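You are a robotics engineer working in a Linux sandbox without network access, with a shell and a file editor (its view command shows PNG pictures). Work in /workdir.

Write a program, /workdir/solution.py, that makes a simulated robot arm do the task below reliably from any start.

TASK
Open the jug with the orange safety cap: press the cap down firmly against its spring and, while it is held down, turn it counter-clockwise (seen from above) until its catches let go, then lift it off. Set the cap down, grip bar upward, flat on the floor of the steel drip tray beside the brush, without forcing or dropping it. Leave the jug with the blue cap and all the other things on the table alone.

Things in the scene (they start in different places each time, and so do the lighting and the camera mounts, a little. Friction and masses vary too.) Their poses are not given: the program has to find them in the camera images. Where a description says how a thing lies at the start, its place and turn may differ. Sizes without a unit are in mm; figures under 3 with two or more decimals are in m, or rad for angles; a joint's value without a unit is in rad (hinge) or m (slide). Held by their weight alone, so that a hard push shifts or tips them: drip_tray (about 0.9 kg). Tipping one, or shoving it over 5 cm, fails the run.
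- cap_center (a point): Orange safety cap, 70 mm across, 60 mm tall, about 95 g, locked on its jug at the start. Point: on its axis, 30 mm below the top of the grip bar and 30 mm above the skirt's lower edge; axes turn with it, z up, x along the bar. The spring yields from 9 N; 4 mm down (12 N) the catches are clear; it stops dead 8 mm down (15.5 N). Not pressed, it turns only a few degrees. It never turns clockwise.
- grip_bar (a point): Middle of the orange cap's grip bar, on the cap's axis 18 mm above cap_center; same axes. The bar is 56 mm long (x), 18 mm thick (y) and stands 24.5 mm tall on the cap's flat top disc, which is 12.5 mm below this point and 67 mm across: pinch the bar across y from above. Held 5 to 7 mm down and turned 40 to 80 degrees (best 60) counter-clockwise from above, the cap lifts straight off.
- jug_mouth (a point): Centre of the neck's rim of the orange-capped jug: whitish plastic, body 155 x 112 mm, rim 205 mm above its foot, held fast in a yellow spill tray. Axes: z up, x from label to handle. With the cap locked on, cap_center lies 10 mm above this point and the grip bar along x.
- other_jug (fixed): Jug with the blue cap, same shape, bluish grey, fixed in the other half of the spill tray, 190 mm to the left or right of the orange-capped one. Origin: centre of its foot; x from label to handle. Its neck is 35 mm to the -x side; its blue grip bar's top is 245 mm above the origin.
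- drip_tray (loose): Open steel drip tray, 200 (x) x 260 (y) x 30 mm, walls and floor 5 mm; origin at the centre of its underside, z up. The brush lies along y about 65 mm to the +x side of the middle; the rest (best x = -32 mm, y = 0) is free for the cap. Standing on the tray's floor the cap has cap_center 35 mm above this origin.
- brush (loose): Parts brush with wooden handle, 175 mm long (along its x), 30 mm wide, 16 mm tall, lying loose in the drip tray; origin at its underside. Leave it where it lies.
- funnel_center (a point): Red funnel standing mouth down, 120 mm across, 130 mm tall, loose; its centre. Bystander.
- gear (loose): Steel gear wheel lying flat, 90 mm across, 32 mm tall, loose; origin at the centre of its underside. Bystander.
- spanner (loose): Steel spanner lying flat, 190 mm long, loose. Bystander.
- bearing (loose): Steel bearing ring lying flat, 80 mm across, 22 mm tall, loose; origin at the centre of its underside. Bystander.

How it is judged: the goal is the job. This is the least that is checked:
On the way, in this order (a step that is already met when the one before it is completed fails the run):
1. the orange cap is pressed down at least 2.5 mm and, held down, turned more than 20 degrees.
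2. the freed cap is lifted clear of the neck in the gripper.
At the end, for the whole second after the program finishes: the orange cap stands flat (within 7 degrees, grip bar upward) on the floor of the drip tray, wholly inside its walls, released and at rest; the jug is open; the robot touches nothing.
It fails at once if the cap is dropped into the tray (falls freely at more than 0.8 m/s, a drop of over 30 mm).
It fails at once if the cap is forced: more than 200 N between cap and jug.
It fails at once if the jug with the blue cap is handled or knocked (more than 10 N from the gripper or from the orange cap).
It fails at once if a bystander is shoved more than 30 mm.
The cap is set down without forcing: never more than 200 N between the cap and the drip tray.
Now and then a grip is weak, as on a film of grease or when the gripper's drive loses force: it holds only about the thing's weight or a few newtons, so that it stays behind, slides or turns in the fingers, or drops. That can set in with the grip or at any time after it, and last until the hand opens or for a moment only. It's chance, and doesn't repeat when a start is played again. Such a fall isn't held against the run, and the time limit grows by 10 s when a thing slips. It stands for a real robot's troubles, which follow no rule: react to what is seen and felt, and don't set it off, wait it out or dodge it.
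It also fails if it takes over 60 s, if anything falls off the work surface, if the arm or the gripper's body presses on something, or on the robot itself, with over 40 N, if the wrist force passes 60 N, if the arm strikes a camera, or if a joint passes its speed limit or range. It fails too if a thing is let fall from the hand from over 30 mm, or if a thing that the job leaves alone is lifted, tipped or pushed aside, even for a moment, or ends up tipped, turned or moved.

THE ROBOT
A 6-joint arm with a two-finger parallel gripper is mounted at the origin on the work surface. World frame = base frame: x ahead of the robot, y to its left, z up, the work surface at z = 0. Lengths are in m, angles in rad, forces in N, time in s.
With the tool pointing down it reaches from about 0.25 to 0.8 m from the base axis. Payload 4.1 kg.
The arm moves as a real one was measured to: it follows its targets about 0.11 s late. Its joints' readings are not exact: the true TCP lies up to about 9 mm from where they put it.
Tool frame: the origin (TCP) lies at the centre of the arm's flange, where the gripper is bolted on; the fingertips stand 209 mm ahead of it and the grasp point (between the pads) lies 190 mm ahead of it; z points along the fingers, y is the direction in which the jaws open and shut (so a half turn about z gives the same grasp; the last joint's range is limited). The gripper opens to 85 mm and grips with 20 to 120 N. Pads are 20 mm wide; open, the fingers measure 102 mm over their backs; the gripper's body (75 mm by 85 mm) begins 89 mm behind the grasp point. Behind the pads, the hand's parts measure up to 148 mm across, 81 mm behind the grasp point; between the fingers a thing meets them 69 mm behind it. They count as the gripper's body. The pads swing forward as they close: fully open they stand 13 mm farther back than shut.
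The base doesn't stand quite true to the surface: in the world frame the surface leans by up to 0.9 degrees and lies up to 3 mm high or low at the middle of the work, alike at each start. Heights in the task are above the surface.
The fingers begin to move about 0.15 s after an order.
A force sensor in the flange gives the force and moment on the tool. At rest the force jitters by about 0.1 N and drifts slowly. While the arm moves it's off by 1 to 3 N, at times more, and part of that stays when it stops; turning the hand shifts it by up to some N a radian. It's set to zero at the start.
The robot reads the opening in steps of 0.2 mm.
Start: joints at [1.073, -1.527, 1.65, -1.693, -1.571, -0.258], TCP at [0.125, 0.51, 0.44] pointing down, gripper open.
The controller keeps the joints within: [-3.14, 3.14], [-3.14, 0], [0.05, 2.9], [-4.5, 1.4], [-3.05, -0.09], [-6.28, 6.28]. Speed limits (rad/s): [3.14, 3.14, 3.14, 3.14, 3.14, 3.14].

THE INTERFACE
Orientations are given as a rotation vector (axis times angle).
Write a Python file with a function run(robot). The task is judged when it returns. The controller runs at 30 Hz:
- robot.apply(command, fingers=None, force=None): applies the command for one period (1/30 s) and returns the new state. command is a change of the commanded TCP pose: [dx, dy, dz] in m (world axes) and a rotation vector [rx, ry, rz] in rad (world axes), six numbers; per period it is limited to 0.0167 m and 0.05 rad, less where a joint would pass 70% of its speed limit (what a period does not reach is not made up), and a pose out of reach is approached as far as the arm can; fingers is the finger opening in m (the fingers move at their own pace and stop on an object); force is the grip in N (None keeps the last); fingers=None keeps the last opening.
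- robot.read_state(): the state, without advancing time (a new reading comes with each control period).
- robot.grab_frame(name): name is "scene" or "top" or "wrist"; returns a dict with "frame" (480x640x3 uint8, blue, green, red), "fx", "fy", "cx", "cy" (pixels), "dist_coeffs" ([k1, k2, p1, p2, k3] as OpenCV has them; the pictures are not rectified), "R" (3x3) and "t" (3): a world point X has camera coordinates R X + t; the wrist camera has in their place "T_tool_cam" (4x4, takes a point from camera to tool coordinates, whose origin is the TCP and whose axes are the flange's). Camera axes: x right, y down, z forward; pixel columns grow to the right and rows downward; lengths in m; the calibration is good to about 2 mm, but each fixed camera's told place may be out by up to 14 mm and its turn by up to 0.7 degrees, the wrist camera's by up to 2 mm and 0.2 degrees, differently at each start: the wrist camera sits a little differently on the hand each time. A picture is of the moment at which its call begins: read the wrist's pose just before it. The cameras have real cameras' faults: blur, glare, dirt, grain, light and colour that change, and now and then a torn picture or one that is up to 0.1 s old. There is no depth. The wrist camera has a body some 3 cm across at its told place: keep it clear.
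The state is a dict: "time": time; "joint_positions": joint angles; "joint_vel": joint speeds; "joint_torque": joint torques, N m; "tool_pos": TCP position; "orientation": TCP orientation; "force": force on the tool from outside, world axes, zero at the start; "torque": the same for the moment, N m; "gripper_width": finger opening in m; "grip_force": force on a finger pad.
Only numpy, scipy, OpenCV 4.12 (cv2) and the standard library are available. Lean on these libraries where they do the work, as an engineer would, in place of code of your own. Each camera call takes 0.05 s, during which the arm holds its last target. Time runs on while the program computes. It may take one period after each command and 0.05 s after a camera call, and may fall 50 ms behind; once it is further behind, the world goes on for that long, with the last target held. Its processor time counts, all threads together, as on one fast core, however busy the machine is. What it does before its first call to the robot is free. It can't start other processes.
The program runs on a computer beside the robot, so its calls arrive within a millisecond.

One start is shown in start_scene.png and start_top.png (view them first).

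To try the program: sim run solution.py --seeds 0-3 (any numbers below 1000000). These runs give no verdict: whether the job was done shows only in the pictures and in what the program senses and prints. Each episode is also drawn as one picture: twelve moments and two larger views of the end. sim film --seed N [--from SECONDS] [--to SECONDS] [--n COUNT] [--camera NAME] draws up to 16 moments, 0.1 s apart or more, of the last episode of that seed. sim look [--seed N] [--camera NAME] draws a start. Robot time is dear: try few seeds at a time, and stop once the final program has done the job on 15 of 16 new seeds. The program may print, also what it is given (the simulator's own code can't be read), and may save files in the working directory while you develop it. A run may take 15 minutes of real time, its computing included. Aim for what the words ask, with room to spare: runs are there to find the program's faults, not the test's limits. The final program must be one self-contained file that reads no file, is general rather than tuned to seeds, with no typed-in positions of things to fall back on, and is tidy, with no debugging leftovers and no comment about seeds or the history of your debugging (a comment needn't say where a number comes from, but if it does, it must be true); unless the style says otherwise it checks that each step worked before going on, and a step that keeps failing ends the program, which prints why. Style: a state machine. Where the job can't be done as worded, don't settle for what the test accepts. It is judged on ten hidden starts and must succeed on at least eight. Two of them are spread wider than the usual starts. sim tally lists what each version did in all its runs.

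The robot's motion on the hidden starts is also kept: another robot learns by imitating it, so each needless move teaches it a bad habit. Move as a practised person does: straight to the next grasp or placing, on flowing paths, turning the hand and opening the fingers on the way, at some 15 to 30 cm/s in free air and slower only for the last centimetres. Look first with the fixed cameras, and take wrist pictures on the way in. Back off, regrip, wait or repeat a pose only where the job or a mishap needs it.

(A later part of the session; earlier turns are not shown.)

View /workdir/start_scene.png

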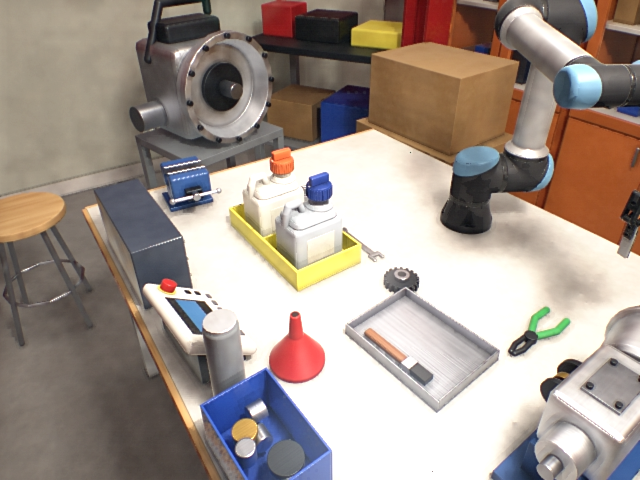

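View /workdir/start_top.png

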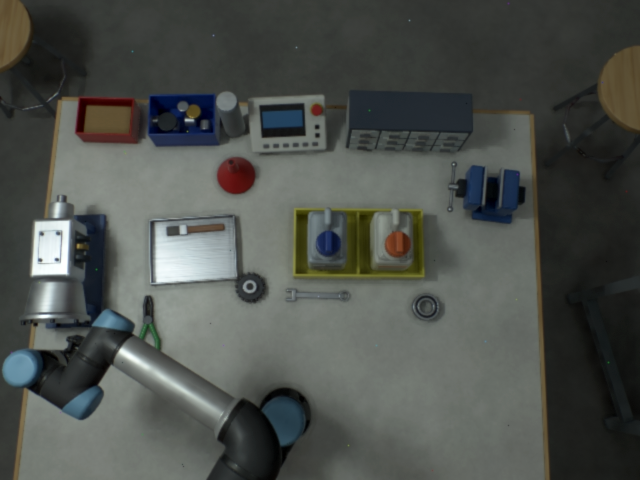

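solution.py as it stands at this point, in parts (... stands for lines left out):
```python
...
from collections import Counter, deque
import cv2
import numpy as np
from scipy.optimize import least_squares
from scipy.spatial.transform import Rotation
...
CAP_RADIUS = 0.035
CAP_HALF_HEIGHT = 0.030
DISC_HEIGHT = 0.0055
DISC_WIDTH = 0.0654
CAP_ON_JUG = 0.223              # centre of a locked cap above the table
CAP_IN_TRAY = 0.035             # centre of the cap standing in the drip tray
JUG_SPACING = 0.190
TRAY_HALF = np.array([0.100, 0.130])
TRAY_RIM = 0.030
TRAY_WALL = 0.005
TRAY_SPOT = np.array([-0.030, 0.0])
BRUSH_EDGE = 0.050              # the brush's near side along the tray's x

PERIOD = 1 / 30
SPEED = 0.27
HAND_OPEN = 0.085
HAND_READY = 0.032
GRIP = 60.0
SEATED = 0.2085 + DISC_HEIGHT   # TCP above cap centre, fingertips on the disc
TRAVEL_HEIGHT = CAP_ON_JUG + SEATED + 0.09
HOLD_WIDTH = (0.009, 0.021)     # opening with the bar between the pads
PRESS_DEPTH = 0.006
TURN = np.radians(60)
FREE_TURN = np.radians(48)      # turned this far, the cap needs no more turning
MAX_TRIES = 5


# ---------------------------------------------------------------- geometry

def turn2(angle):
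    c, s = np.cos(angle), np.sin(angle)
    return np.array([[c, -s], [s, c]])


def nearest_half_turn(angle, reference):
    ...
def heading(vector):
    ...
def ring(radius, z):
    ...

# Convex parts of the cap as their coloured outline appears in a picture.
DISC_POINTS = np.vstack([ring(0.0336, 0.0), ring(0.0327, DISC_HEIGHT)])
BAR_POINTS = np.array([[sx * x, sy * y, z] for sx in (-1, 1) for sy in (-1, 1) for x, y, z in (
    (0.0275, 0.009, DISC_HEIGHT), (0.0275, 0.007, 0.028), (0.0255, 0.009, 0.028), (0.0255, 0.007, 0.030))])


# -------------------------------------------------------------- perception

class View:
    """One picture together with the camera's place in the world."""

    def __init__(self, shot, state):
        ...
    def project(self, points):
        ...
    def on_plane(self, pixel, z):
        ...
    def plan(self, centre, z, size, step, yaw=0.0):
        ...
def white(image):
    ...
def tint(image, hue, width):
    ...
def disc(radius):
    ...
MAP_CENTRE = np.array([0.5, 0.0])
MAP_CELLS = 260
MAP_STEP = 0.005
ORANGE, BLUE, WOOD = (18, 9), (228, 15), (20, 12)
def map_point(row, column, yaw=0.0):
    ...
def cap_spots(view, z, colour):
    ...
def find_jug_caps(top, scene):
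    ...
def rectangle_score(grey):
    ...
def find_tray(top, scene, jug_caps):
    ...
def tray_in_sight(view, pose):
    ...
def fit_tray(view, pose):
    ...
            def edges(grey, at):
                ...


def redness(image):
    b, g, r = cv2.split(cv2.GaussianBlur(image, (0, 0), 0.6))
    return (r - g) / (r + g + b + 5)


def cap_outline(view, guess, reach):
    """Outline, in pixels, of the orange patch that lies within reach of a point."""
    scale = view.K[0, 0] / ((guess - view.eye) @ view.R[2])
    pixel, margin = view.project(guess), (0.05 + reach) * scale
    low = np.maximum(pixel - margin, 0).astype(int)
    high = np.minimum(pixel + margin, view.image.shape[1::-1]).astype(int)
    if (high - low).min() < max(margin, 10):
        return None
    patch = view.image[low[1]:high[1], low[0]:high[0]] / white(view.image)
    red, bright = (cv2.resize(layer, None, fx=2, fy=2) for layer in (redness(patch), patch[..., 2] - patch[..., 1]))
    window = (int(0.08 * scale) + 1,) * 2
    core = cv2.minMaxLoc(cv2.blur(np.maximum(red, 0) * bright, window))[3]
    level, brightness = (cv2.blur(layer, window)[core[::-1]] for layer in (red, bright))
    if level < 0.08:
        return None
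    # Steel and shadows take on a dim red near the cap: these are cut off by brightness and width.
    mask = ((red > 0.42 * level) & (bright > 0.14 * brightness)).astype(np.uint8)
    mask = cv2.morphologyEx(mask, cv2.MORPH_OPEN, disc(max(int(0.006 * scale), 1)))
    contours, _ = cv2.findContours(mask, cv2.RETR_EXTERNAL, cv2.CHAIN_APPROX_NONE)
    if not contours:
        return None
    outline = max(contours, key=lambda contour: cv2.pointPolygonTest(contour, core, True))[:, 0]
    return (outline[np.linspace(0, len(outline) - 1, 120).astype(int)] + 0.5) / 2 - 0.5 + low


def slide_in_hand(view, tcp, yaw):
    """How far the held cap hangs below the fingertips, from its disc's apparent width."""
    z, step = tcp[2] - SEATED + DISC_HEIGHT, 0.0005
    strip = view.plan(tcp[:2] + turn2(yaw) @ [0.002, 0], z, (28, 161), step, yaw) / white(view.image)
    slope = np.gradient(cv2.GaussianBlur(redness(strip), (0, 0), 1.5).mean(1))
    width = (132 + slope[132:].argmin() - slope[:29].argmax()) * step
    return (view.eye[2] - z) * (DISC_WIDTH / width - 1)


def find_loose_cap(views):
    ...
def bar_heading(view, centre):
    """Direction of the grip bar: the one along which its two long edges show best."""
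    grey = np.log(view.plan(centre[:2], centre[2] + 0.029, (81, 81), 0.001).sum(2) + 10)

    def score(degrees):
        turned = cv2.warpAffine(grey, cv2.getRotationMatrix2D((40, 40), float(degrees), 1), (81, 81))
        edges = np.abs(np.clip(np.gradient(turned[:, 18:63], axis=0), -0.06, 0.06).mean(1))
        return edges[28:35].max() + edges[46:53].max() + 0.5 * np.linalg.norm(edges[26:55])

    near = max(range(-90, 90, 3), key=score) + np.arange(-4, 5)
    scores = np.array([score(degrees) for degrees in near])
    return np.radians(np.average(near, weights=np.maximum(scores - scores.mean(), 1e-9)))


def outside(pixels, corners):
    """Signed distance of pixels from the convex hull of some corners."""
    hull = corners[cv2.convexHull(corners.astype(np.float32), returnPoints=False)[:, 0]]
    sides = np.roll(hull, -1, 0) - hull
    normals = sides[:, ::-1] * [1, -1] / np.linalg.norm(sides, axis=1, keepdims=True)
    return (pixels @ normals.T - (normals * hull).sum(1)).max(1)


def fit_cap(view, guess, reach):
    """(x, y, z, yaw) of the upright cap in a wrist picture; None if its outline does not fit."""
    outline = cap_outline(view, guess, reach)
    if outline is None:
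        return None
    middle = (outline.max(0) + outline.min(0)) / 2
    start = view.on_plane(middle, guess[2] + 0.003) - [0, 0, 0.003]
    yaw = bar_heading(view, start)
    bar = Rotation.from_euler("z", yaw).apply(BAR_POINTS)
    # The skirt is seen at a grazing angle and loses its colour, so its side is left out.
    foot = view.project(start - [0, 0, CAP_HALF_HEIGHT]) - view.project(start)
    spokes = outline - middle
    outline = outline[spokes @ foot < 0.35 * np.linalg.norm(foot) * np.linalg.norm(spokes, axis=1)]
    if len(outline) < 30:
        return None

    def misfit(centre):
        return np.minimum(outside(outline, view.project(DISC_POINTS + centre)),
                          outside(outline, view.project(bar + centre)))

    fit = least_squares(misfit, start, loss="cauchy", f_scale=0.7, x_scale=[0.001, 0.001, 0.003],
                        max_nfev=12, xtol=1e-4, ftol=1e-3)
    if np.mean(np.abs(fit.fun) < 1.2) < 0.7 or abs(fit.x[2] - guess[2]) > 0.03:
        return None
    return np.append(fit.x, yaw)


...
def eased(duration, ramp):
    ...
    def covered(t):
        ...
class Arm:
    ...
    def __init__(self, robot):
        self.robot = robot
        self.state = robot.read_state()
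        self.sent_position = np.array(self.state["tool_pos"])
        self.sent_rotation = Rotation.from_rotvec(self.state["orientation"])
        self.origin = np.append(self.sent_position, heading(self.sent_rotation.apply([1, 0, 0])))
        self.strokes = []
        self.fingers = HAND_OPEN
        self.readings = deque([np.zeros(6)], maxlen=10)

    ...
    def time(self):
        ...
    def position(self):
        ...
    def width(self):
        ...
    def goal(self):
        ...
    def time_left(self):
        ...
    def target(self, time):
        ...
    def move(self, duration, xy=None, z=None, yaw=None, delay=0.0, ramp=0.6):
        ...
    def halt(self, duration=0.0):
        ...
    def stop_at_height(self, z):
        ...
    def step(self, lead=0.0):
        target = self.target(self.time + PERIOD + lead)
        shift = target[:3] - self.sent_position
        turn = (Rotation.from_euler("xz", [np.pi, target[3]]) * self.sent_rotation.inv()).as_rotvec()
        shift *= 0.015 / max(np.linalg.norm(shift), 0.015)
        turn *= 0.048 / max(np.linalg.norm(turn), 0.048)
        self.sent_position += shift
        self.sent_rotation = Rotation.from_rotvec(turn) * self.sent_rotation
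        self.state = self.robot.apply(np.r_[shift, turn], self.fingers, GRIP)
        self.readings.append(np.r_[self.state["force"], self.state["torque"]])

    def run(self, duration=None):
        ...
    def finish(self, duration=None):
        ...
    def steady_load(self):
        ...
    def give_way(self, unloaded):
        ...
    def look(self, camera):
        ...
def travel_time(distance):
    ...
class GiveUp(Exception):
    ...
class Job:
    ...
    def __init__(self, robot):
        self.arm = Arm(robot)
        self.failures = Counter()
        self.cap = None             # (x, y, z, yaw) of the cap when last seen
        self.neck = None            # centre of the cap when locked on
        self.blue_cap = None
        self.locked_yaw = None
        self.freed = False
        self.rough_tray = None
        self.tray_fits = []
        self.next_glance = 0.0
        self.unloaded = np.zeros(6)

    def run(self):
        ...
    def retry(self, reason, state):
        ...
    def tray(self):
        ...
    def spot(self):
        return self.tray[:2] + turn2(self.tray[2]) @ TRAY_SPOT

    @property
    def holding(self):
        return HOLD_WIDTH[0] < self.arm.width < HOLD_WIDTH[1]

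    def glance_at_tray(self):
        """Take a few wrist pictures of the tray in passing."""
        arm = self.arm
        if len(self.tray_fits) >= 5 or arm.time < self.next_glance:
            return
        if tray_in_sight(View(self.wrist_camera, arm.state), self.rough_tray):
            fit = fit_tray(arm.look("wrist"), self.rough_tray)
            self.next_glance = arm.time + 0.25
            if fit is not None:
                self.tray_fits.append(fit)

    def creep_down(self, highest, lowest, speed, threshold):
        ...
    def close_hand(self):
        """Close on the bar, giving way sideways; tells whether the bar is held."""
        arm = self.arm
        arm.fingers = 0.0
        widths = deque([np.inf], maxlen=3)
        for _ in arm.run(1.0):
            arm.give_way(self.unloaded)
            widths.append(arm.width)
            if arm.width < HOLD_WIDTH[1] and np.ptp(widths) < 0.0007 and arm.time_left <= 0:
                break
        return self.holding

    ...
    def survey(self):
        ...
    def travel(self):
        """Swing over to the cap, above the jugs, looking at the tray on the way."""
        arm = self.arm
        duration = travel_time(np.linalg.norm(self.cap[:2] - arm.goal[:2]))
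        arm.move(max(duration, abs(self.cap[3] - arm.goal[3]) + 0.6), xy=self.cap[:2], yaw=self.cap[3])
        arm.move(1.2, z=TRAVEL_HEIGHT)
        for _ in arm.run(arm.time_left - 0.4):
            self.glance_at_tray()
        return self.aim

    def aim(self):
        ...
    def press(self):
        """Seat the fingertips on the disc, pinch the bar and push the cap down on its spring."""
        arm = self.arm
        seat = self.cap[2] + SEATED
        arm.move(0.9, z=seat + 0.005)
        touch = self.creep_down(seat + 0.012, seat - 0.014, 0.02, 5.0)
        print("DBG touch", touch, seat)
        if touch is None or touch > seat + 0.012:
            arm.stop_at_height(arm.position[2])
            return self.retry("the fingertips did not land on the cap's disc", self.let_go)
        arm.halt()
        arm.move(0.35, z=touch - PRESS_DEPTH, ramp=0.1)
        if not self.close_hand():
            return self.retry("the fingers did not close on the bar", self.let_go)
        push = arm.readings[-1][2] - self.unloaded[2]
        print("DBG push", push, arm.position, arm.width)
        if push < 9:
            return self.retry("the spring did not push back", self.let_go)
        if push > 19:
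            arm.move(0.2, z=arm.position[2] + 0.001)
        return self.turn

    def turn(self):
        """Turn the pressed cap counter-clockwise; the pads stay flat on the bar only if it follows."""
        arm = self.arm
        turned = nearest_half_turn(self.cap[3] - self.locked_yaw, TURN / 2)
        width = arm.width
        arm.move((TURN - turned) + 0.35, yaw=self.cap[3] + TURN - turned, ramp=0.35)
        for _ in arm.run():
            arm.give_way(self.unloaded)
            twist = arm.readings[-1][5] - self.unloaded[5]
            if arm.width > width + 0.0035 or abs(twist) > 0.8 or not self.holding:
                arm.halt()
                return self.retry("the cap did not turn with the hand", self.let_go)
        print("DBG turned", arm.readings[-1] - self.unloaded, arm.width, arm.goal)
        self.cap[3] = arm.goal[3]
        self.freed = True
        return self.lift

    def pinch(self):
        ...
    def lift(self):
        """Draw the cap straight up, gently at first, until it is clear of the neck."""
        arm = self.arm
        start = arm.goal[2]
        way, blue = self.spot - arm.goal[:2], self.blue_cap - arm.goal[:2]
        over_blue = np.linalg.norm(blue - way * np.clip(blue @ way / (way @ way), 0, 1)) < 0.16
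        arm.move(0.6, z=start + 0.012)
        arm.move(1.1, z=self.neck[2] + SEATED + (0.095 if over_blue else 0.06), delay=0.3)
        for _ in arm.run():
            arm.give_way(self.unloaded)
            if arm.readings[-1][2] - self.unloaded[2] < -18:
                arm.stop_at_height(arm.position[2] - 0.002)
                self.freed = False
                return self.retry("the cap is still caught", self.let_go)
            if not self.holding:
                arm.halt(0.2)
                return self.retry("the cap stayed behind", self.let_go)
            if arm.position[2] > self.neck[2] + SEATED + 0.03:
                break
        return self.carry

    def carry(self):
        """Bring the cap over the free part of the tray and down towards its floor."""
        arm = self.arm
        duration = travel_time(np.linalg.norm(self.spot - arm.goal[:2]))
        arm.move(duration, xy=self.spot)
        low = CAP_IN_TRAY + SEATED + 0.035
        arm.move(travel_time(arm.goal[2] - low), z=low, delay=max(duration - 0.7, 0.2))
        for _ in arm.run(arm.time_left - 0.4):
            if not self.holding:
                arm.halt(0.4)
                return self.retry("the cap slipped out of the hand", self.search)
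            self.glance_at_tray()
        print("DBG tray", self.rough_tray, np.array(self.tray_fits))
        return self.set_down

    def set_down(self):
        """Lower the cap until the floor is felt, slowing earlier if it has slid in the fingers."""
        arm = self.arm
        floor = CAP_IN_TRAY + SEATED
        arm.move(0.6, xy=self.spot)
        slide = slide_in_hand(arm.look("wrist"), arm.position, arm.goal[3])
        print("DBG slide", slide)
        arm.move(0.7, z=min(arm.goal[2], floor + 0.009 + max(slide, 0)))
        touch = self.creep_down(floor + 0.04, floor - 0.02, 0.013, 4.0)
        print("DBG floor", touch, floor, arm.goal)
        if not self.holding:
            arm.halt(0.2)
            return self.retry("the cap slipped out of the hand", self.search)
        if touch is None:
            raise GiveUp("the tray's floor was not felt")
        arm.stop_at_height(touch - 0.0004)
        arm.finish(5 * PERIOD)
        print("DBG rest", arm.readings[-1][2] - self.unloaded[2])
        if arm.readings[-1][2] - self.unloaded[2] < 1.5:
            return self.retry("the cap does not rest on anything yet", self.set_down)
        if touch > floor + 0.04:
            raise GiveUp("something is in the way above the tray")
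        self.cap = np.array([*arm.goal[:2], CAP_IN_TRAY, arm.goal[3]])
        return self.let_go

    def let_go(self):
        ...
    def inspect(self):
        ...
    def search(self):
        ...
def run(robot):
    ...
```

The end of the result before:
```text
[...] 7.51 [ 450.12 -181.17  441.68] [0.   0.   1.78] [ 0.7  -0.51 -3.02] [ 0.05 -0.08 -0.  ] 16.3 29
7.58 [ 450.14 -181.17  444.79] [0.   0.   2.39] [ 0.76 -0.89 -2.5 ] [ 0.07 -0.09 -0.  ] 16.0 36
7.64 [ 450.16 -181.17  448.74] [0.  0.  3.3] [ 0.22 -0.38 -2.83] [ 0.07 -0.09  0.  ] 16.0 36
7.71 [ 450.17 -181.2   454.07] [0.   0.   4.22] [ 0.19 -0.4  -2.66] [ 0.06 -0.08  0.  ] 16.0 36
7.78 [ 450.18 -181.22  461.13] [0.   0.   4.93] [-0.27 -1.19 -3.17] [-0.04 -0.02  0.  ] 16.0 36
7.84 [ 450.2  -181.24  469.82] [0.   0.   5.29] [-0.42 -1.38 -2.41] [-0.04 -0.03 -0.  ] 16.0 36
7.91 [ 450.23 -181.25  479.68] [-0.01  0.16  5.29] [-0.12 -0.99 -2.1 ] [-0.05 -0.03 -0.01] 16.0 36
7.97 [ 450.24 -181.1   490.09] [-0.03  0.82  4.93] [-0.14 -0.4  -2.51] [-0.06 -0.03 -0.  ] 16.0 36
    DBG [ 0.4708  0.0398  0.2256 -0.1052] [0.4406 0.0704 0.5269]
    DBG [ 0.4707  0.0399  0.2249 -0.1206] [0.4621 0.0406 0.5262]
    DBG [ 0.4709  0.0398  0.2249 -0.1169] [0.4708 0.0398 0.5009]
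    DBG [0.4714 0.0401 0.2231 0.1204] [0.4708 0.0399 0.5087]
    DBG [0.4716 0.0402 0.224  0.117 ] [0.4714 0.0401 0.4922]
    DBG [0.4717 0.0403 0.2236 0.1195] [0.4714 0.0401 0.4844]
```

```bash
cd /workdir; cat > edlib.py <<'E'
s=open('solution.py').read()
def rep(a,b):
    global s
    assert s.count(a)==1,(s.count(a),a); s=s.replace(a,b)
def between(a,b,new):
    global s
    i=s.index(a); j=s.index(b,i); s=s[:i]+new+s[j:]
def save(): open('solution.py','w').write(s)
E
cat > ed2.py <<'E'
from edlib import *
rep("HOLD_WIDTH = (0.009, 0.021)","HOLD_WIDTH = (0.009, 0.0205)")
rep("        width = arm.width\n","")
rep("arm.width > width + 0.0035 or abs(twist)","abs(twist)")
rep("GRIP = 60.0\n","GRIP = 60.0\nFULL_GRIP = 120.0\n")
rep("self.fingers, GRIP)","self.fingers, self.grip)")
rep("        self.fingers = HAND_OPEN\n        self.readings","        self.fingers = HAND_OPEN\n        self.grip = GRIP\n        self.readings")
rep("        arm.fingers = 0.0\n","        arm.fingers, arm.grip = 0.0, GRIP\n")
rep('''    def glance_at_tray''','''    @property
    def grip_is_weak(self):
        return self.arm.state["grip_force"] < 0.7 * GRIP

    def slide(self):
        arm = self.arm
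        view = arm.look("wrist")
        return slide_in_hand(view, arm.position, arm.goal[3])

    def glance_at_tray''')
rep('''slide_in_hand(arm.look("wrist"), arm.position, arm.goal[3])''','self.slide()')
rep("        arm.move(0.35, z=touch - PRESS_DEPTH, ramp=0.1)","""        # A cap that is partly turned rests lower, so the depth counts from the highest touch.
        self.seat = max(self.seat, touch)
        arm.move(0.35, z=self.seat - PRESS_DEPTH, ramp=0.1)""")
rep("        self.freed = False\n        self.rough","        self.seat = 0.0             # TCP height with the fingertips on the unpressed cap\n        self.freed = False\n        self.rough")
rep('''        if push < 9:
''','''        if push < 9:
            self.seat = 0.0
''')
between('    def lift','    def carry','''    def regrip(self):
        """Open the fingers where they are and take a new hold."""
        arm = self.arm
        arm.finish()
        arm.fingers = HAND_READY
        arm.finish(0.3)
        if arm.goal[2] > self.cap[2] + SEATED + 0.007:
            return self.pinch
        if not self.close_hand():
            return self.retry("the fingers did not close on the bar", self.let_go)
        return self.lift

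    def lift(self):
        """Draw the cap straight up, gently at first, and see that it comes along."""
        arm = self.arm
        start, seat = arm.goal[2], self.cap[2] + SEATED
        way, blue = self.spot - arm.goal[:2], self.blue_cap - arm.goal[:2]
        over_blue = np.linalg.norm(blue - way * np.clip(blue @ way / (way @ way), 0, 1)) < 0.16
        height = self.neck[2] + SEATED + (0.095 if over_blue else 0.06)
        arm.move(0.6, z=start + 0.012)
        arm.move(max(1.1, travel_time(height - start)), z=height, delay=0.3)
        seen = False
        for _ in arm.run():
            arm.give_way(self.unloaded)
            risen = arm.position[2] - seat
            if arm.readings[-1][2] - self.unloaded[2] < -18:
                arm.stop_at_height(arm.position[2] - 0.002)
                self.freed = False
                return self.retry("the cap is still caught", self.let_go)
            if not self.holding:
                arm.halt(0.2)
                return self.retry("the cap stayed behind", self.let_go)
            if self.grip_is_weak and risen < 0.008:
                arm.halt(0.1)
                arm.move(0.1 + 20 * abs(arm.goal[2] - start), z=start)
                return self.retry("the grip has weakened", self.regrip)
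            if risen > 0.012 and not seen:
                seen = True
                slide = self.slide()
                print("DBG lift slide", slide, risen)
                if slide > 0.010 and self.slide() > 0.012:
                    arm.halt(0.15)
                    return self.retry("the cap stayed behind", self.let_go)
            if arm.position[2] > self.neck[2] + SEATED + 0.03:
                break
        return self.carry

''')
rep('''            self.glance_at_tray()
        print("DBG tray"''','''            if self.grip_is_weak:
                arm.grip = FULL_GRIP
            self.glance_at_tray()
        print("DBG tray"''')
rep('''        if arm.goal[2] > self.cap[2] + SEATED + 0.007:
            return self.pinch
''','')
save()
E
python3 ed2.py; cat solution.py dbg.py > dev.py; sim run dev.py --seeds 11-22 > o.txt; cat > sh.sh <<'E'
grep -vE "DBG (\[|None|tray|push|rest|turned|touch)|^     \[|drawn|printed" o.txt | sed -E 's/peaks.*\{/{/' | awk '/^seed/{printf "\n"} {gsub(/ +/," "); printf "%s |",$0}'
E
bash sh.sh
```

```text

seed 11: ran (14.99 s, 0.06 s of it while the program computed) | {'wrist_N': 14.42, 'joint_speed': 0.32} | 0.0 s survey | 0.2 s travel | 3.0 s aim | 3.9 s press | 5.3 s turn | 6.7 s lift | DBG lift slide -0.0002877829140513962 0.013682985669315084 | 7.6 s carry | 10.2 s set_down | DBG slide 0.007179731934012324 | DBG floor 0.24973998761127172 0.249 [0.4598 0.3558 0.229 0.8113] | 12.3 s let_go | 13.5 s inspect | DBG final [0.4603 0.3549 0.0328 0.8042] [-0.0296 -0.001 ] | Done: the cap stands in the drip tray. | /workdir/data/r_216116703.pkl |
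seed 12: ran (13.91 s, 0.07 s of it while the program computed) | {'wrist_N': 13.63, 'joint_speed': 0.32} | 0.0 s survey | 0.2 s travel | 2.8 s aim | 3.7 s press | 5.1 s turn | 6.5 s lift | DBG lift slide 0.001159835708752132 0.012112837810235089 | 7.4 s carry | 9.6 s set_down | DBG slide -0.0002877442307202567 | DBG floor 0.24924197571238943 0.249 [0.4575 0.401 0.229 0.9127] | 11.2 s let_go | 12.4 s inspect | DBG final [0.4577 0.4022 0.0349 0.9203] [-0.03 0.0013] | Done: the cap stands in the drip tray. | /workdir/data/r_216116088.pkl |
seed 13: ran (15.16 s, 0.09 s of it while the program computed) | {'wrist_N': 15.08, 'joint_speed': 0.32} | 0.0 s survey | 0.2 s travel | 3.7 s aim | 4.5 s press | 6.0 s turn | 7.4 s lift | DBG lift slide 0.0011604918418758475 0.013149869735818887 | 8.3 s carry | 11.0 s set_down | DBG slide -0.0017135521738322896 | DBG floor 0.250833412363744 0.249 [0.4839 0.2059 0.229 0.9439] | 12.5 s let_go | 13.7 s inspect | DBG final [0.4855 0.2056 0.038 0.9466] [-0.0284 -0.0005] | Done: the cap stands in the drip tray. | /workdir/data/r_216116762.pkl |
seed 14: ran (16.61 s, 0.09 s of it while the program computed) | {'wrist_N': 13.69, 'joint_speed': 0.32} | 0.0 s survey | 0.2 s travel | 3.7 s aim | 4.5 s press | 6.1 s turn | 7.5 s lift | DBG lift slide 0.00116028786011586 0.012119891807600647 | 8.4 s carry | 11.9 s set_down | DBG slide 0.005639580810834266 | DBG floor 0.24907365425266706 0.249 [0.4219 0.3753 0.229 1.2129] | 13.9 s let_go | 15.1 s inspect | DBG final [0.4222 0.3753 0.0356 1.2177] [-0.0298 -0.0001] | Done: the cap stands in the drip tray. | /workdir/data/r_216122317.pkl |
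seed 15: stopped at 64.93 s: the program stopped with an error, or used up its computing time (64.93 s, 0.6 s of it while the program computed) | {'wrist_N': 18.61, 'joint_speed': 0.32} | Traceback (most recent call last): | File "/workdir/dev.py", line 823, in run | pickle.dump(dict(log=r.log,pics=r.pics),open(name,'wb')) | ~~~~~~~~~~~^^^^^^^^^^^^^^^^^^^^^^^^^^^^^^^^^^^^^^^^^^^^^ | OSError: [Errno 27] File too large | 0.0 s survey | 0.2 s travel | 3.0 s aim | 3.8 s press | 5.3 s turn | the cap did not turn with the hand | 5.8 s let_go | 6.9 s inspect | 7.0 s aim | 7.8 s press | 9.2 s turn | 10.4 s lift | DBG lift slide 0.002629584477472897 0.012698616508875604 | 11.4 s carry | 13.5 s set_down | DBG slide -0.0017133605767217005 | DBG floor 0.24958877309601468 0.249 [0.4284 0.276 0.229 0.8388] | 15.0 s let_go | 16.2 s inspect | the cap is not where it was let go | 16.8 s search | DBG loose [0.4225 0.2775 0.03 ] | 18.5 s travel | 19.3 s aim | 20.8 s pinch | 22.6 s lift | DBG lift slide 0.005639691372563378 0.012689311088884686 | 24.1 s carry | 25.3 s set_down | DBG slide 0.007179978712233755 | DBG floor 0.25387946400563 0.249 [0.4284 0.276 0.229 0.8215] | 27.1 s let_go | 28.3 s inspect | the cap is not where it was let go | 28.9 s search | DBG loose [0.4225 0.2775 0.03 ] | 30.6 s travel | 31.4 s aim | 32.9 s pinch | 34.7 s lift | DBG lift slide 0.007180307800163198 0.012694099513238272 | 36.2 s carry | 37.4 s set_down | DBG slide 0.007179904834635267 | DBG floor 0.25370539135096004 0.249 [0.4284 0.276 0.229 0.8214] | 39.2 s let_go | 40.4 s inspect | the cap is not where it was let go | 41.0 s search | DBG loose [0.4225 0.2775 0.03 ] | 42.6 s travel | 43.4 s aim | 44.8 s pinch | 46.5 s lift | DBG lift slide 0.007180378251414558 0.012694928679301193 | 48.0 s carry | 49.2 s set_down | DBG slide 0.005639332901690516 | DBG floor 0.2543164683943133 0.249 [0.4284 0.276 0.229 0.8165] | 50.9 s let_go | 52.0 s inspect | the cap is not where it was let go | 52.6 s search | DBG loose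 [0.4225 0.2775 0.03 ] | 54.3 s travel | 55.1 s aim | 56.4 s pinch | 58.2 s lift | DBG lift slide 0.007180353857163602 0.012694577235039584 | 59.7 s carry | 60.9 s set_down | DBG slide 0.007179947480569338 | DBG floor 0.2536510818772174 0.249 [0.4284 0.276 0.229 0.8135] | 62.7 s let_go | 63.9 s inspect | the cap is not where it was let go | Gave up: the cap is not where it was let go, 5 times. | /workdir/data/r_216261416.pkl |
seed 16: ran (14.89 s, 0.09 s of it while the program computed) | {'wrist_N': 13.48, 'joint_speed': 0.32} | 0.0 s survey | 0.2 s travel | 3.4 s aim | 4.2 s press | 5.7 s turn | 7.1 s lift | DBG lift slide 0.002630060553667493 0.012525821832130912 | 8.1 s carry | 10.7 s set_down | DBG slide 0.0011598718080257783 | DBG floor 0.25111871394566576 0.249 [0.5471 0.3176 0.229 0.9992] | 12.2 s let_go | 13.4 s inspect | DBG final [0.5478 0.3186 0.0373 0.9875] [-0.0294 0.001 ] | Done: the cap stands in the drip tray. | /workdir/data/r_216156555.pkl |
seed 17: ran (14.79 s, 0.19 s of it while the program computed) | {'wrist_N': 13.08, 'joint_speed': 0.32} | 0.0 s survey | 0.3 s travel | 3.3 s aim | 4.1 s press | 5.5 s turn | 6.9 s lift | DBG lift slide 0.002631003877183856 0.013553744331862683 | 7.8 s carry | 10.5 s set_down | DBG slide 0.0011598493000363962 | DBG floor 0.24941441093903055 0.249 [0.4429 0.3518 0.229 1.0035] | 12.1 s let_go | 13.3 s inspect | DBG final [0.4451 0.3547 0.0425 1.0292] [-0.0285 0.0034] | Done: the cap stands in the drip tray. | /workdir/data/r_216156199.pkl |
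seed 18: ran (15.56 s, 0.09 s of it while the program computed) | {'wrist_N': 13.76, 'joint_speed': 0.32} | 0.0 s survey | 0.2 s travel | 3.6 s aim | 4.4 s press | 5.9 s turn | 7.3 s lift | DBG lift slide -0.0002878234293767245 0.013855502036029643 | 8.1 s carry | 11.2 s set_down | DBG slide -0.0002877526785634498 | DBG floor 0.24877643603301774 0.249 [0.3759 0.2769 0.229 0.8718] | 12.9 s let_go | 14.1 s inspect | DBG final [0.3758 0.2747 0.0305 0.8645] [-0.0301 -0.0023] | Done: the cap stands in the drip tray. | /workdir/data/r_216164329.pkl |
seed 19: ran (13.72 s, 0.08 s of it while the program computed) | {'wrist_N': 14.87, 'joint_speed': 0.32} | 0.0 s survey | 0.2 s travel | 2.8 s aim | 3.6 s press | 4.9 s turn | 6.3 s lift | DBG lift slide 0.004122286294736437 0.01215938987028542 | 7.2 s carry | 9.4 s set_down | DBG slide 0.0011598522958652356 | DBG floor 0.24954253581773223 0.249 [0.4596 0.3336 0.229 1.0441] | 11.1 s let_go | 12.2 s inspect | DBG final [0.4601 0.3366 0.0359 1.0302] [-0.0303 0.0031] | Done: the cap stands in the drip tray. | /workdir/data/r_216194219.pkl |
seed 20: ran (16.64 s, 0.12 s of it while the program computed) | {'wrist_N': 15.58, 'joint_speed': 0.4} | 0.0 s survey | 0.3 s travel | 4.0 s aim | 5.1 s press | 6.5 s turn | 7.9 s lift | DBG lift slide -0.00028786947827993264 0.013149380750777429 | 8.9 s carry | 12.4 s set_down | DBG slide -0.001713371582208499 | DBG floor 0.24919023410299315 0.249 [0.4329 0.3486 0.229 1.0213] | 14.0 s let_go | 15.1 s inspect | DBG final [0.4331 0.3487 0.0348 1.0143] [-0.0298 0.0001] | Done: the cap stands in the drip tray. | /workdir/data/r_216198632.pkl |
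seed 21: ran (15.13 s, 0.07 s of it while the program computed) | {'wrist_N': 13.24, 'joint_speed': 0.32} | 0.0 s survey | 0.2 s travel | 3.3 s aim | 4.1 s press | 5.5 s turn | 6.9 s lift | DBG lift slide -0.00028785379719423133 0.014350228517444052 | 7.8 s carry | 10.8 s set_down | DBG slide -0.004500711018025967 | DBG floor 0.24879879690723708 0.249 [0.4114 0.3704 0.229 0.8767] | 12.5 s let_go | 13.6 s inspect | DBG final [0.4124 0.373 0.0412 0.8719] [-0.0286 0.0024] | Done: the cap stands in the drip tray. | /workdir/data/r_216202171.pkl |
seed 22: ran (16.41 s, 0.19 s of it while the program computed) | {'wrist_N': 15.58, 'joint_speed': 0.32} | 0.0 s survey | 0.3 s travel | 4.1 s aim | 4.9 s press | 6.3 s turn | 7.7 s lift | DBG lift slide 0.0026309619744115 0.013298976041750399 | 8.5 s carry | 12.3 s set_down | DBG slide -0.0002877573924927842 | DBG floor 0.2503652180448944 0.249 [0.5169 0.4046 0.229 1.1014] | 13.7 s let_go | 14.9 s inspect | DBG final [0.5176 0.4057 0.037 1.1188] [-0.0295 0.0012] | Done: the cap stands in the drip tray. | /workdir/data/r_216229422.pkl |12 run |
```

```bash
cd /workdir; rm data/r_216261416.pkl; sed -i 's/pics=r.pics)/pics=r.pics[:45]+r.pics[45:][-3:])/' dbg.py; sed 's/MAX_TRIES = 5/MAX_TRIES = 2/' solution.py | cat - dbg.py > dev.py; sim run dev.py --seeds 15 > o.txt; bash sh.sh; cat > wp.py <<'E'
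import pickle,sys,cv2,numpy as np
from solution import *
d=pickle.load(open(sys.argv[1],'rb')); a,b=float(sys.argv[2]),float(sys.argv[3]); z=float(sys.argv[4]); r=[]
for p in d['pics']:
    if p[0]=='wrist' and a<=p[2]['time']<=b:
        v=View(p[1],p[2]); g=np.r_[p[2]['tool_pos'][:2],z]; o=cap_outline(v,g,.025); print(p[2]['time'],fit_cap(v,g,.025))
        c=p[1]['frame'][160:320,255:415].astype(float); c=np.clip(c*240/np.percentile(c,99),0,255).astype(np.uint8)
        c=cv2.resize(c,(480,480),interpolation=cv2.INTER_CUBIC)
        for q in ([] if o is None else o): cv2.circle(c,tuple(((q-[255,160]+.5)*3).astype(int)),1,(0,255,0),-1)
        r.append(c)
cv2.imwrite('m.png',np.hstack(r[:4]))
E
python3 wp.py $(grep -o "/workdir/data.*pkl" o.txt) 12.5 16 .035
```

View /workdir/m.png

```text

seed 15: ran (26.71 s, 0.31 s of it while the program computed) | {'wrist_N': 18.36, 'joint_speed': 0.32} | 0.0 s survey | 0.3 s travel | 3.0 s aim | 3.9 s press | 5.3 s turn | 6.8 s lift | DBG lift slide 0.0026298497000502353 0.013871287262676946 | 7.7 s carry | 9.8 s set_down | DBG slide 0.0011598122606450293 | DBG floor 0.24943976081794617 0.249 [0.428 0.2759 0.229 0.832 ] | 11.5 s let_go | 12.7 s inspect | the cap is not where it was let go | 13.3 s search | DBG loose [0.4225 0.2775 0.03 ] | 15.0 s travel | 15.8 s aim | 17.1 s pinch | 18.9 s lift | DBG lift slide 0.007180304093001988 0.01269477101096933 | 20.4 s carry | 21.6 s set_down | DBG slide 0.004122862358882734 | DBG floor 0.2533116854970253 0.249 [0.428 0.2759 0.229 0.8166] | 23.2 s let_go | 24.4 s inspect | the cap is not where it was let go | Gave up: the cap is not where it was let go, 2 times. | /workdir/data/r_216333532.pkl |1 run |12.6833 None
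12.8333 None
12.9833 None
13.1333 None
14.6833 [0.42518417 0.2790598  0.03591591 0.82025535]
15.825 [0.42527782 0.27944192 0.03658724 0.81447889]
```

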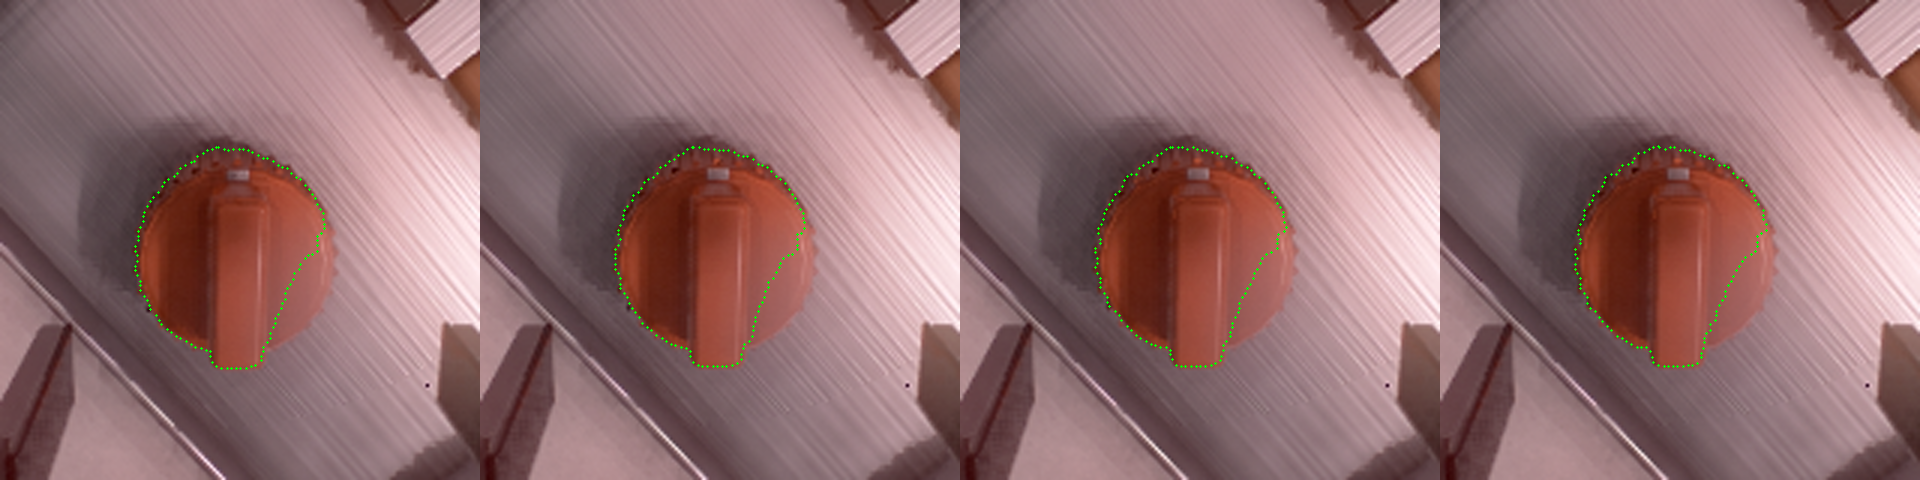

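```bash
cd /workdir; cat > ed3.py <<'E'
from edlib import *
between('def cap_outline','def slide_in_hand','''def cap_outlines(view, guess, reach):
    """Outlines, in pixels, of the orange patch within reach of a point: strict first, then allowing for glare."""
    scale = view.K[0, 0] / ((guess - view.eye) @ view.R[2])
    pixel, margin = view.project(guess), (0.05 + reach) * scale
    low = np.maximum(pixel - margin, 0).astype(int)
    high = np.minimum(pixel + margin, view.image.shape[1::-1]).astype(int)
    if (high - low).min() < max(margin, 10):
        return
    patch = view.image[low[1]:high[1], low[0]:high[0]] / white(view.image)
    red, bright = (cv2.resize(layer, None, fx=2, fy=2) for layer in (redness(patch), patch[..., 2] - patch[..., 1]))
    window = (int(0.08 * scale) + 1,) * 2
    core = cv2.minMaxLoc(cv2.blur(np.maximum(red, 0) * bright, window))[3]
    level, brightness = (cv2.blur(layer, window)[core[::-1]] for layer in (red, bright))
    if level < 0.05:
        return
    for share in (0.42, 0.22, 0.6):
        # Steel and shadows take on a dim red near the cap: these are cut off by brightness and width.
        mask = ((red > share * level) & (bright > 0.14 * brightness)).astype(np.uint8)
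        mask = cv2.morphologyEx(mask, cv2.MORPH_OPEN, disc(max(int(0.006 * scale), 1)))
        contours, _ = cv2.findContours(mask, cv2.RETR_EXTERNAL, cv2.CHAIN_APPROX_NONE)
        if contours:
            outline = max(contours, key=lambda contour: cv2.pointPolygonTest(contour, core, True))[:, 0]
            yield (outline[np.linspace(0, len(outline) - 1, 120).astype(int)] + 0.5) / 2 - 0.5 + low


''')
rep('''    """Direction of the grip bar: the one along which its two long edges show best."""''','''    """Direction of the grip bar, along which its two long edges show best; None if no direction stands out."""''')
rep('''    near = max(range(-90, 90, 3), key=score) + np.arange(-4, 5)
''','''    coarse = np.array([score(degrees) for degrees in range(-90, 90, 3)])
    DBG.append(coarse.max() / np.median(coarse))
    if coarse.max() < 1.5 * np.median(coarse):
        return None
    near = 3 * coarse.argmax() - 90 + np.arange(-4, 5)
''')
rep("MAX_TRIES = 5\n","MAX_TRIES = 5\nDBG=[]\n")
between('def fit_cap','# ----------------------------------------------------------','''def fit_outline(view, outline, z):
    """(x, y, z, yaw) of an upright cap near height z that has this outline; None if none fits."""
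    middle = (outline.max(0) + outline.min(0)) / 2
    start = view.on_plane(middle, z + 0.003) - [0, 0, 0.003]
    yaw = bar_heading(view, start)
    # The skirt is seen at a grazing angle and loses its colour, so its side is left out.
    foot = view.project(start - [0, 0, CAP_HALF_HEIGHT]) - view.project(start)
    spokes = outline - middle
    outline = outline[spokes @ foot < 0.35 * np.linalg.norm(foot) * np.linalg.norm(spokes, axis=1)]
    if yaw is None or len(outline) < 30:
        return None
    bar = Rotation.from_euler("z", yaw).apply(BAR_POINTS)

    def misfit(centre):
        return np.minimum(outside(outline, view.project(DISC_POINTS + centre)),
                          outside(outline, view.project(bar + centre)))

    fit = least_squares(misfit, start, loss="cauchy", f_scale=0.7, x_scale=[0.001, 0.001, 0.003],
                        max_nfev=12, xtol=1e-4, ftol=1e-3)
    if np.mean(np.abs(fit.fun) < 1.2) < 0.7 or abs(fit.x[2] - z) > 0.08 * (view.eye[2] - z):
        return None
    return np.append(fit.x, yaw)


def fit_cap(view, guess, reach):
    """(x, y, z, yaw) of the upright cap within reach of a point in a wrist picture, or None."""
    fits = (fit_outline(view, outline, guess[2]) for outline in cap_outlines(view, guess, reach))
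    return next((fit for fit in fits if fit is not None), None)


''')
save()
E
python3 ed3.py; cat > t8.py <<'E'
import pickle,glob,time,sys
from solution import *
np.set_printoptions(precision=0,suppress=True,linewidth=200)
for f in sorted(glob.glob('data/r_*')):
    d=pickle.load(open(f,'rb')); out=[]
    for p in d['pics'][:30]:
        if p[0]!='wrist': continue
        v=View(p[1],p[2]); st=p[2]
        if st['gripper_width']>.08 and st['time']>2.7:
            DBG.clear();t=time.process_time();x=fit_cap(v,np.r_[st['tool_pos'][:2],.223 if st['tool_pos'][2]>.45 else .035],.04)
            out.append('%s/%d/%.1f/%d'%('--' if x is None else '%.0f'%(x[2]*1e3),len(DBG),DBG[-1] if DBG else 0,1e3*(time.process_time()-t)))
    print(f[7:-4],' '.join(out))
E
python3 t8.py
```

```text
215822300 224/1/5.5/30 224/1/5.0/24 223/1/5.0/25 222/1/5.1/24 223/1/4.7/26 36/1/3.0/23 37/1/3.1/25
215822437 --/3/2.5/57 --/3/4.7/53 223/1/4.5/18 222/1/5.0/18 223/1/5.1/21 224/1/4.5/19 46/1/5.4/20 46/1/5.8/20 46/1/5.6/21 45/1/5.5/21 45/1/5.5/24
215825213 --/3/1.4/33 --/3/5.2/74 227/1/5.4/23 224/1/4.7/23 222/1/4.4/23 222/1/3.8/24 35/1/2.8/22 35/1/3.0/21
215825595 --/3/3.7/65 230/1/6.3/20 225/1/5.4/20 226/1/5.2/20 226/1/5.3/21 225/1/4.2/22 35/1/11.0/18 35/1/10.8/20
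215974803 217/1/4.2/19 221/1/5.6/19 222/1/4.8/22 222/1/4.4/24 30/1/4.2/21 31/1/4.0/20
215975209 --/3/2.5/74 --/3/4.3/67 222/1/4.8/20 223/1/5.0/20 223/1/4.8/22 40/1/7.4/24 40/1/7.2/25
215975649 --/3/3.3/69 --/3/3.4/65 221/1/5.0/21 219/1/5.1/22 220/1/3.5/25 43/1/5.3/27 43/1/5.3/27
215976109 224/1/3.8/23 224/1/3.5/22 221/1/3.1/24 225/1/4.2/25 37/1/4.8/22 37/1/5.6/21
216003542 --/3/7.3/59 --/3/1.4/48 228/1/3.9/24 224/1/5.0/22 224/1/5.1/24 224/1/3.9/25 40/1/5.9/23 40/1/5.6/23
216003915 --/3/5.4/66 225/1/8.3/23 222/1/5.5/22 222/1/5.5/21 224/1/5.4/23 38/1/3.8/23 38/1/3.8/22
216009994 224/1/3.3/20 223/1/4.7/20 224/1/4.5/22 223/1/4.1/23 224/1/5.6/24 224/1/5.9/23 224/1/5.4/23 224/1/5.9/23 35/1/5.7/23 35/1/6.2/22
216014130 225/1/10.2/18 225/1/8.1/17 219/3/7.6/46 225/1/6.7/19 223/1/9.1/15 223/1/8.7/16 217/3/7.4/44 217/3/9.4/49 224/1/8.2/16 224/1/8.2/19 36/1/5.8/16 35/1/6.1/15
216116088 216/1/3.1/17 221/1/3.8/15 222/1/3.8/15 222/1/3.4/17 35/1/4.1/14 35/1/5.2/14
216116703 --/3/2.3/82 222/1/4.2/25 222/1/4.9/22 222/1/4.7/22 222/1/4.4/25 33/1/5.1/23 33/1/5.2/25
216116762 --/3/6.0/59 229/1/3.0/16 226/1/5.4/18 226/1/4.8/15 225/1/3.4/17 38/1/9.1/17 38/1/9.7/18
216122317 --/3/4.0/48 230/1/4.2/20 227/1/7.1/15 227/1/6.1/16 36/1/4.1/13 35/1/4.3/13
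216156199 --/3/1.8/63 --/3/4.4/126 225/1/3.1/15 223/1/4.0/21 221/1/4.2/21 223/1/3.2/23 43/1/3.5/27 43/1/2.9/27
216156555 --/0/0.0/4 225/1/2.6/18 226/1/3.3/15 224/1/4.1/13 224/1/3.6/15 225/1/2.5/15 37/1/3.8/15 38/1/4.7/16
216164329 225/1/6.5/24 225/1/5.6/25 225/1/5.4/27 222/1/4.7/27 31/1/3.9/24 32/1/3.8/24
216194219 --/3/2.7/74 217/1/2.9/27 217/1/3.2/35 217/1/4.0/28 217/1/2.5/29 36/1/3.7/24 35/1/6.6/24
216198632 221/1/2.8/26 223/1/4.3/30 225/1/4.4/27 225/1/4.2/27 226/1/3.9/25 35/1/6.2/23 35/1/6.5/21
216202171 --/3/6.7/80 223/1/5.8/24 222/1/5.7/26 223/1/5.0/25 41/1/6.4/31 34/3/6.7/68
216229422 --/3/5.6/81 224/1/6.0/22 224/1/5.9/24 225/1/4.7/23 37/1/6.0/27 36/1/6.3/27
216333532 220/1/4.1/31 226/1/4.2/25 224/1/4.0/24 224/1/3.9/22 38/2/2.9/46 38/2/3.1/46 38/2/3.0/38 38/2/2.9/40 --/3/2.1/78 --/3/2.0/81 --/3/2.0/86 --/3/1.8/86 48/2/4.3/46 31/1/3.1/23 38/2/2.3/48 37/2/3.1/49
```

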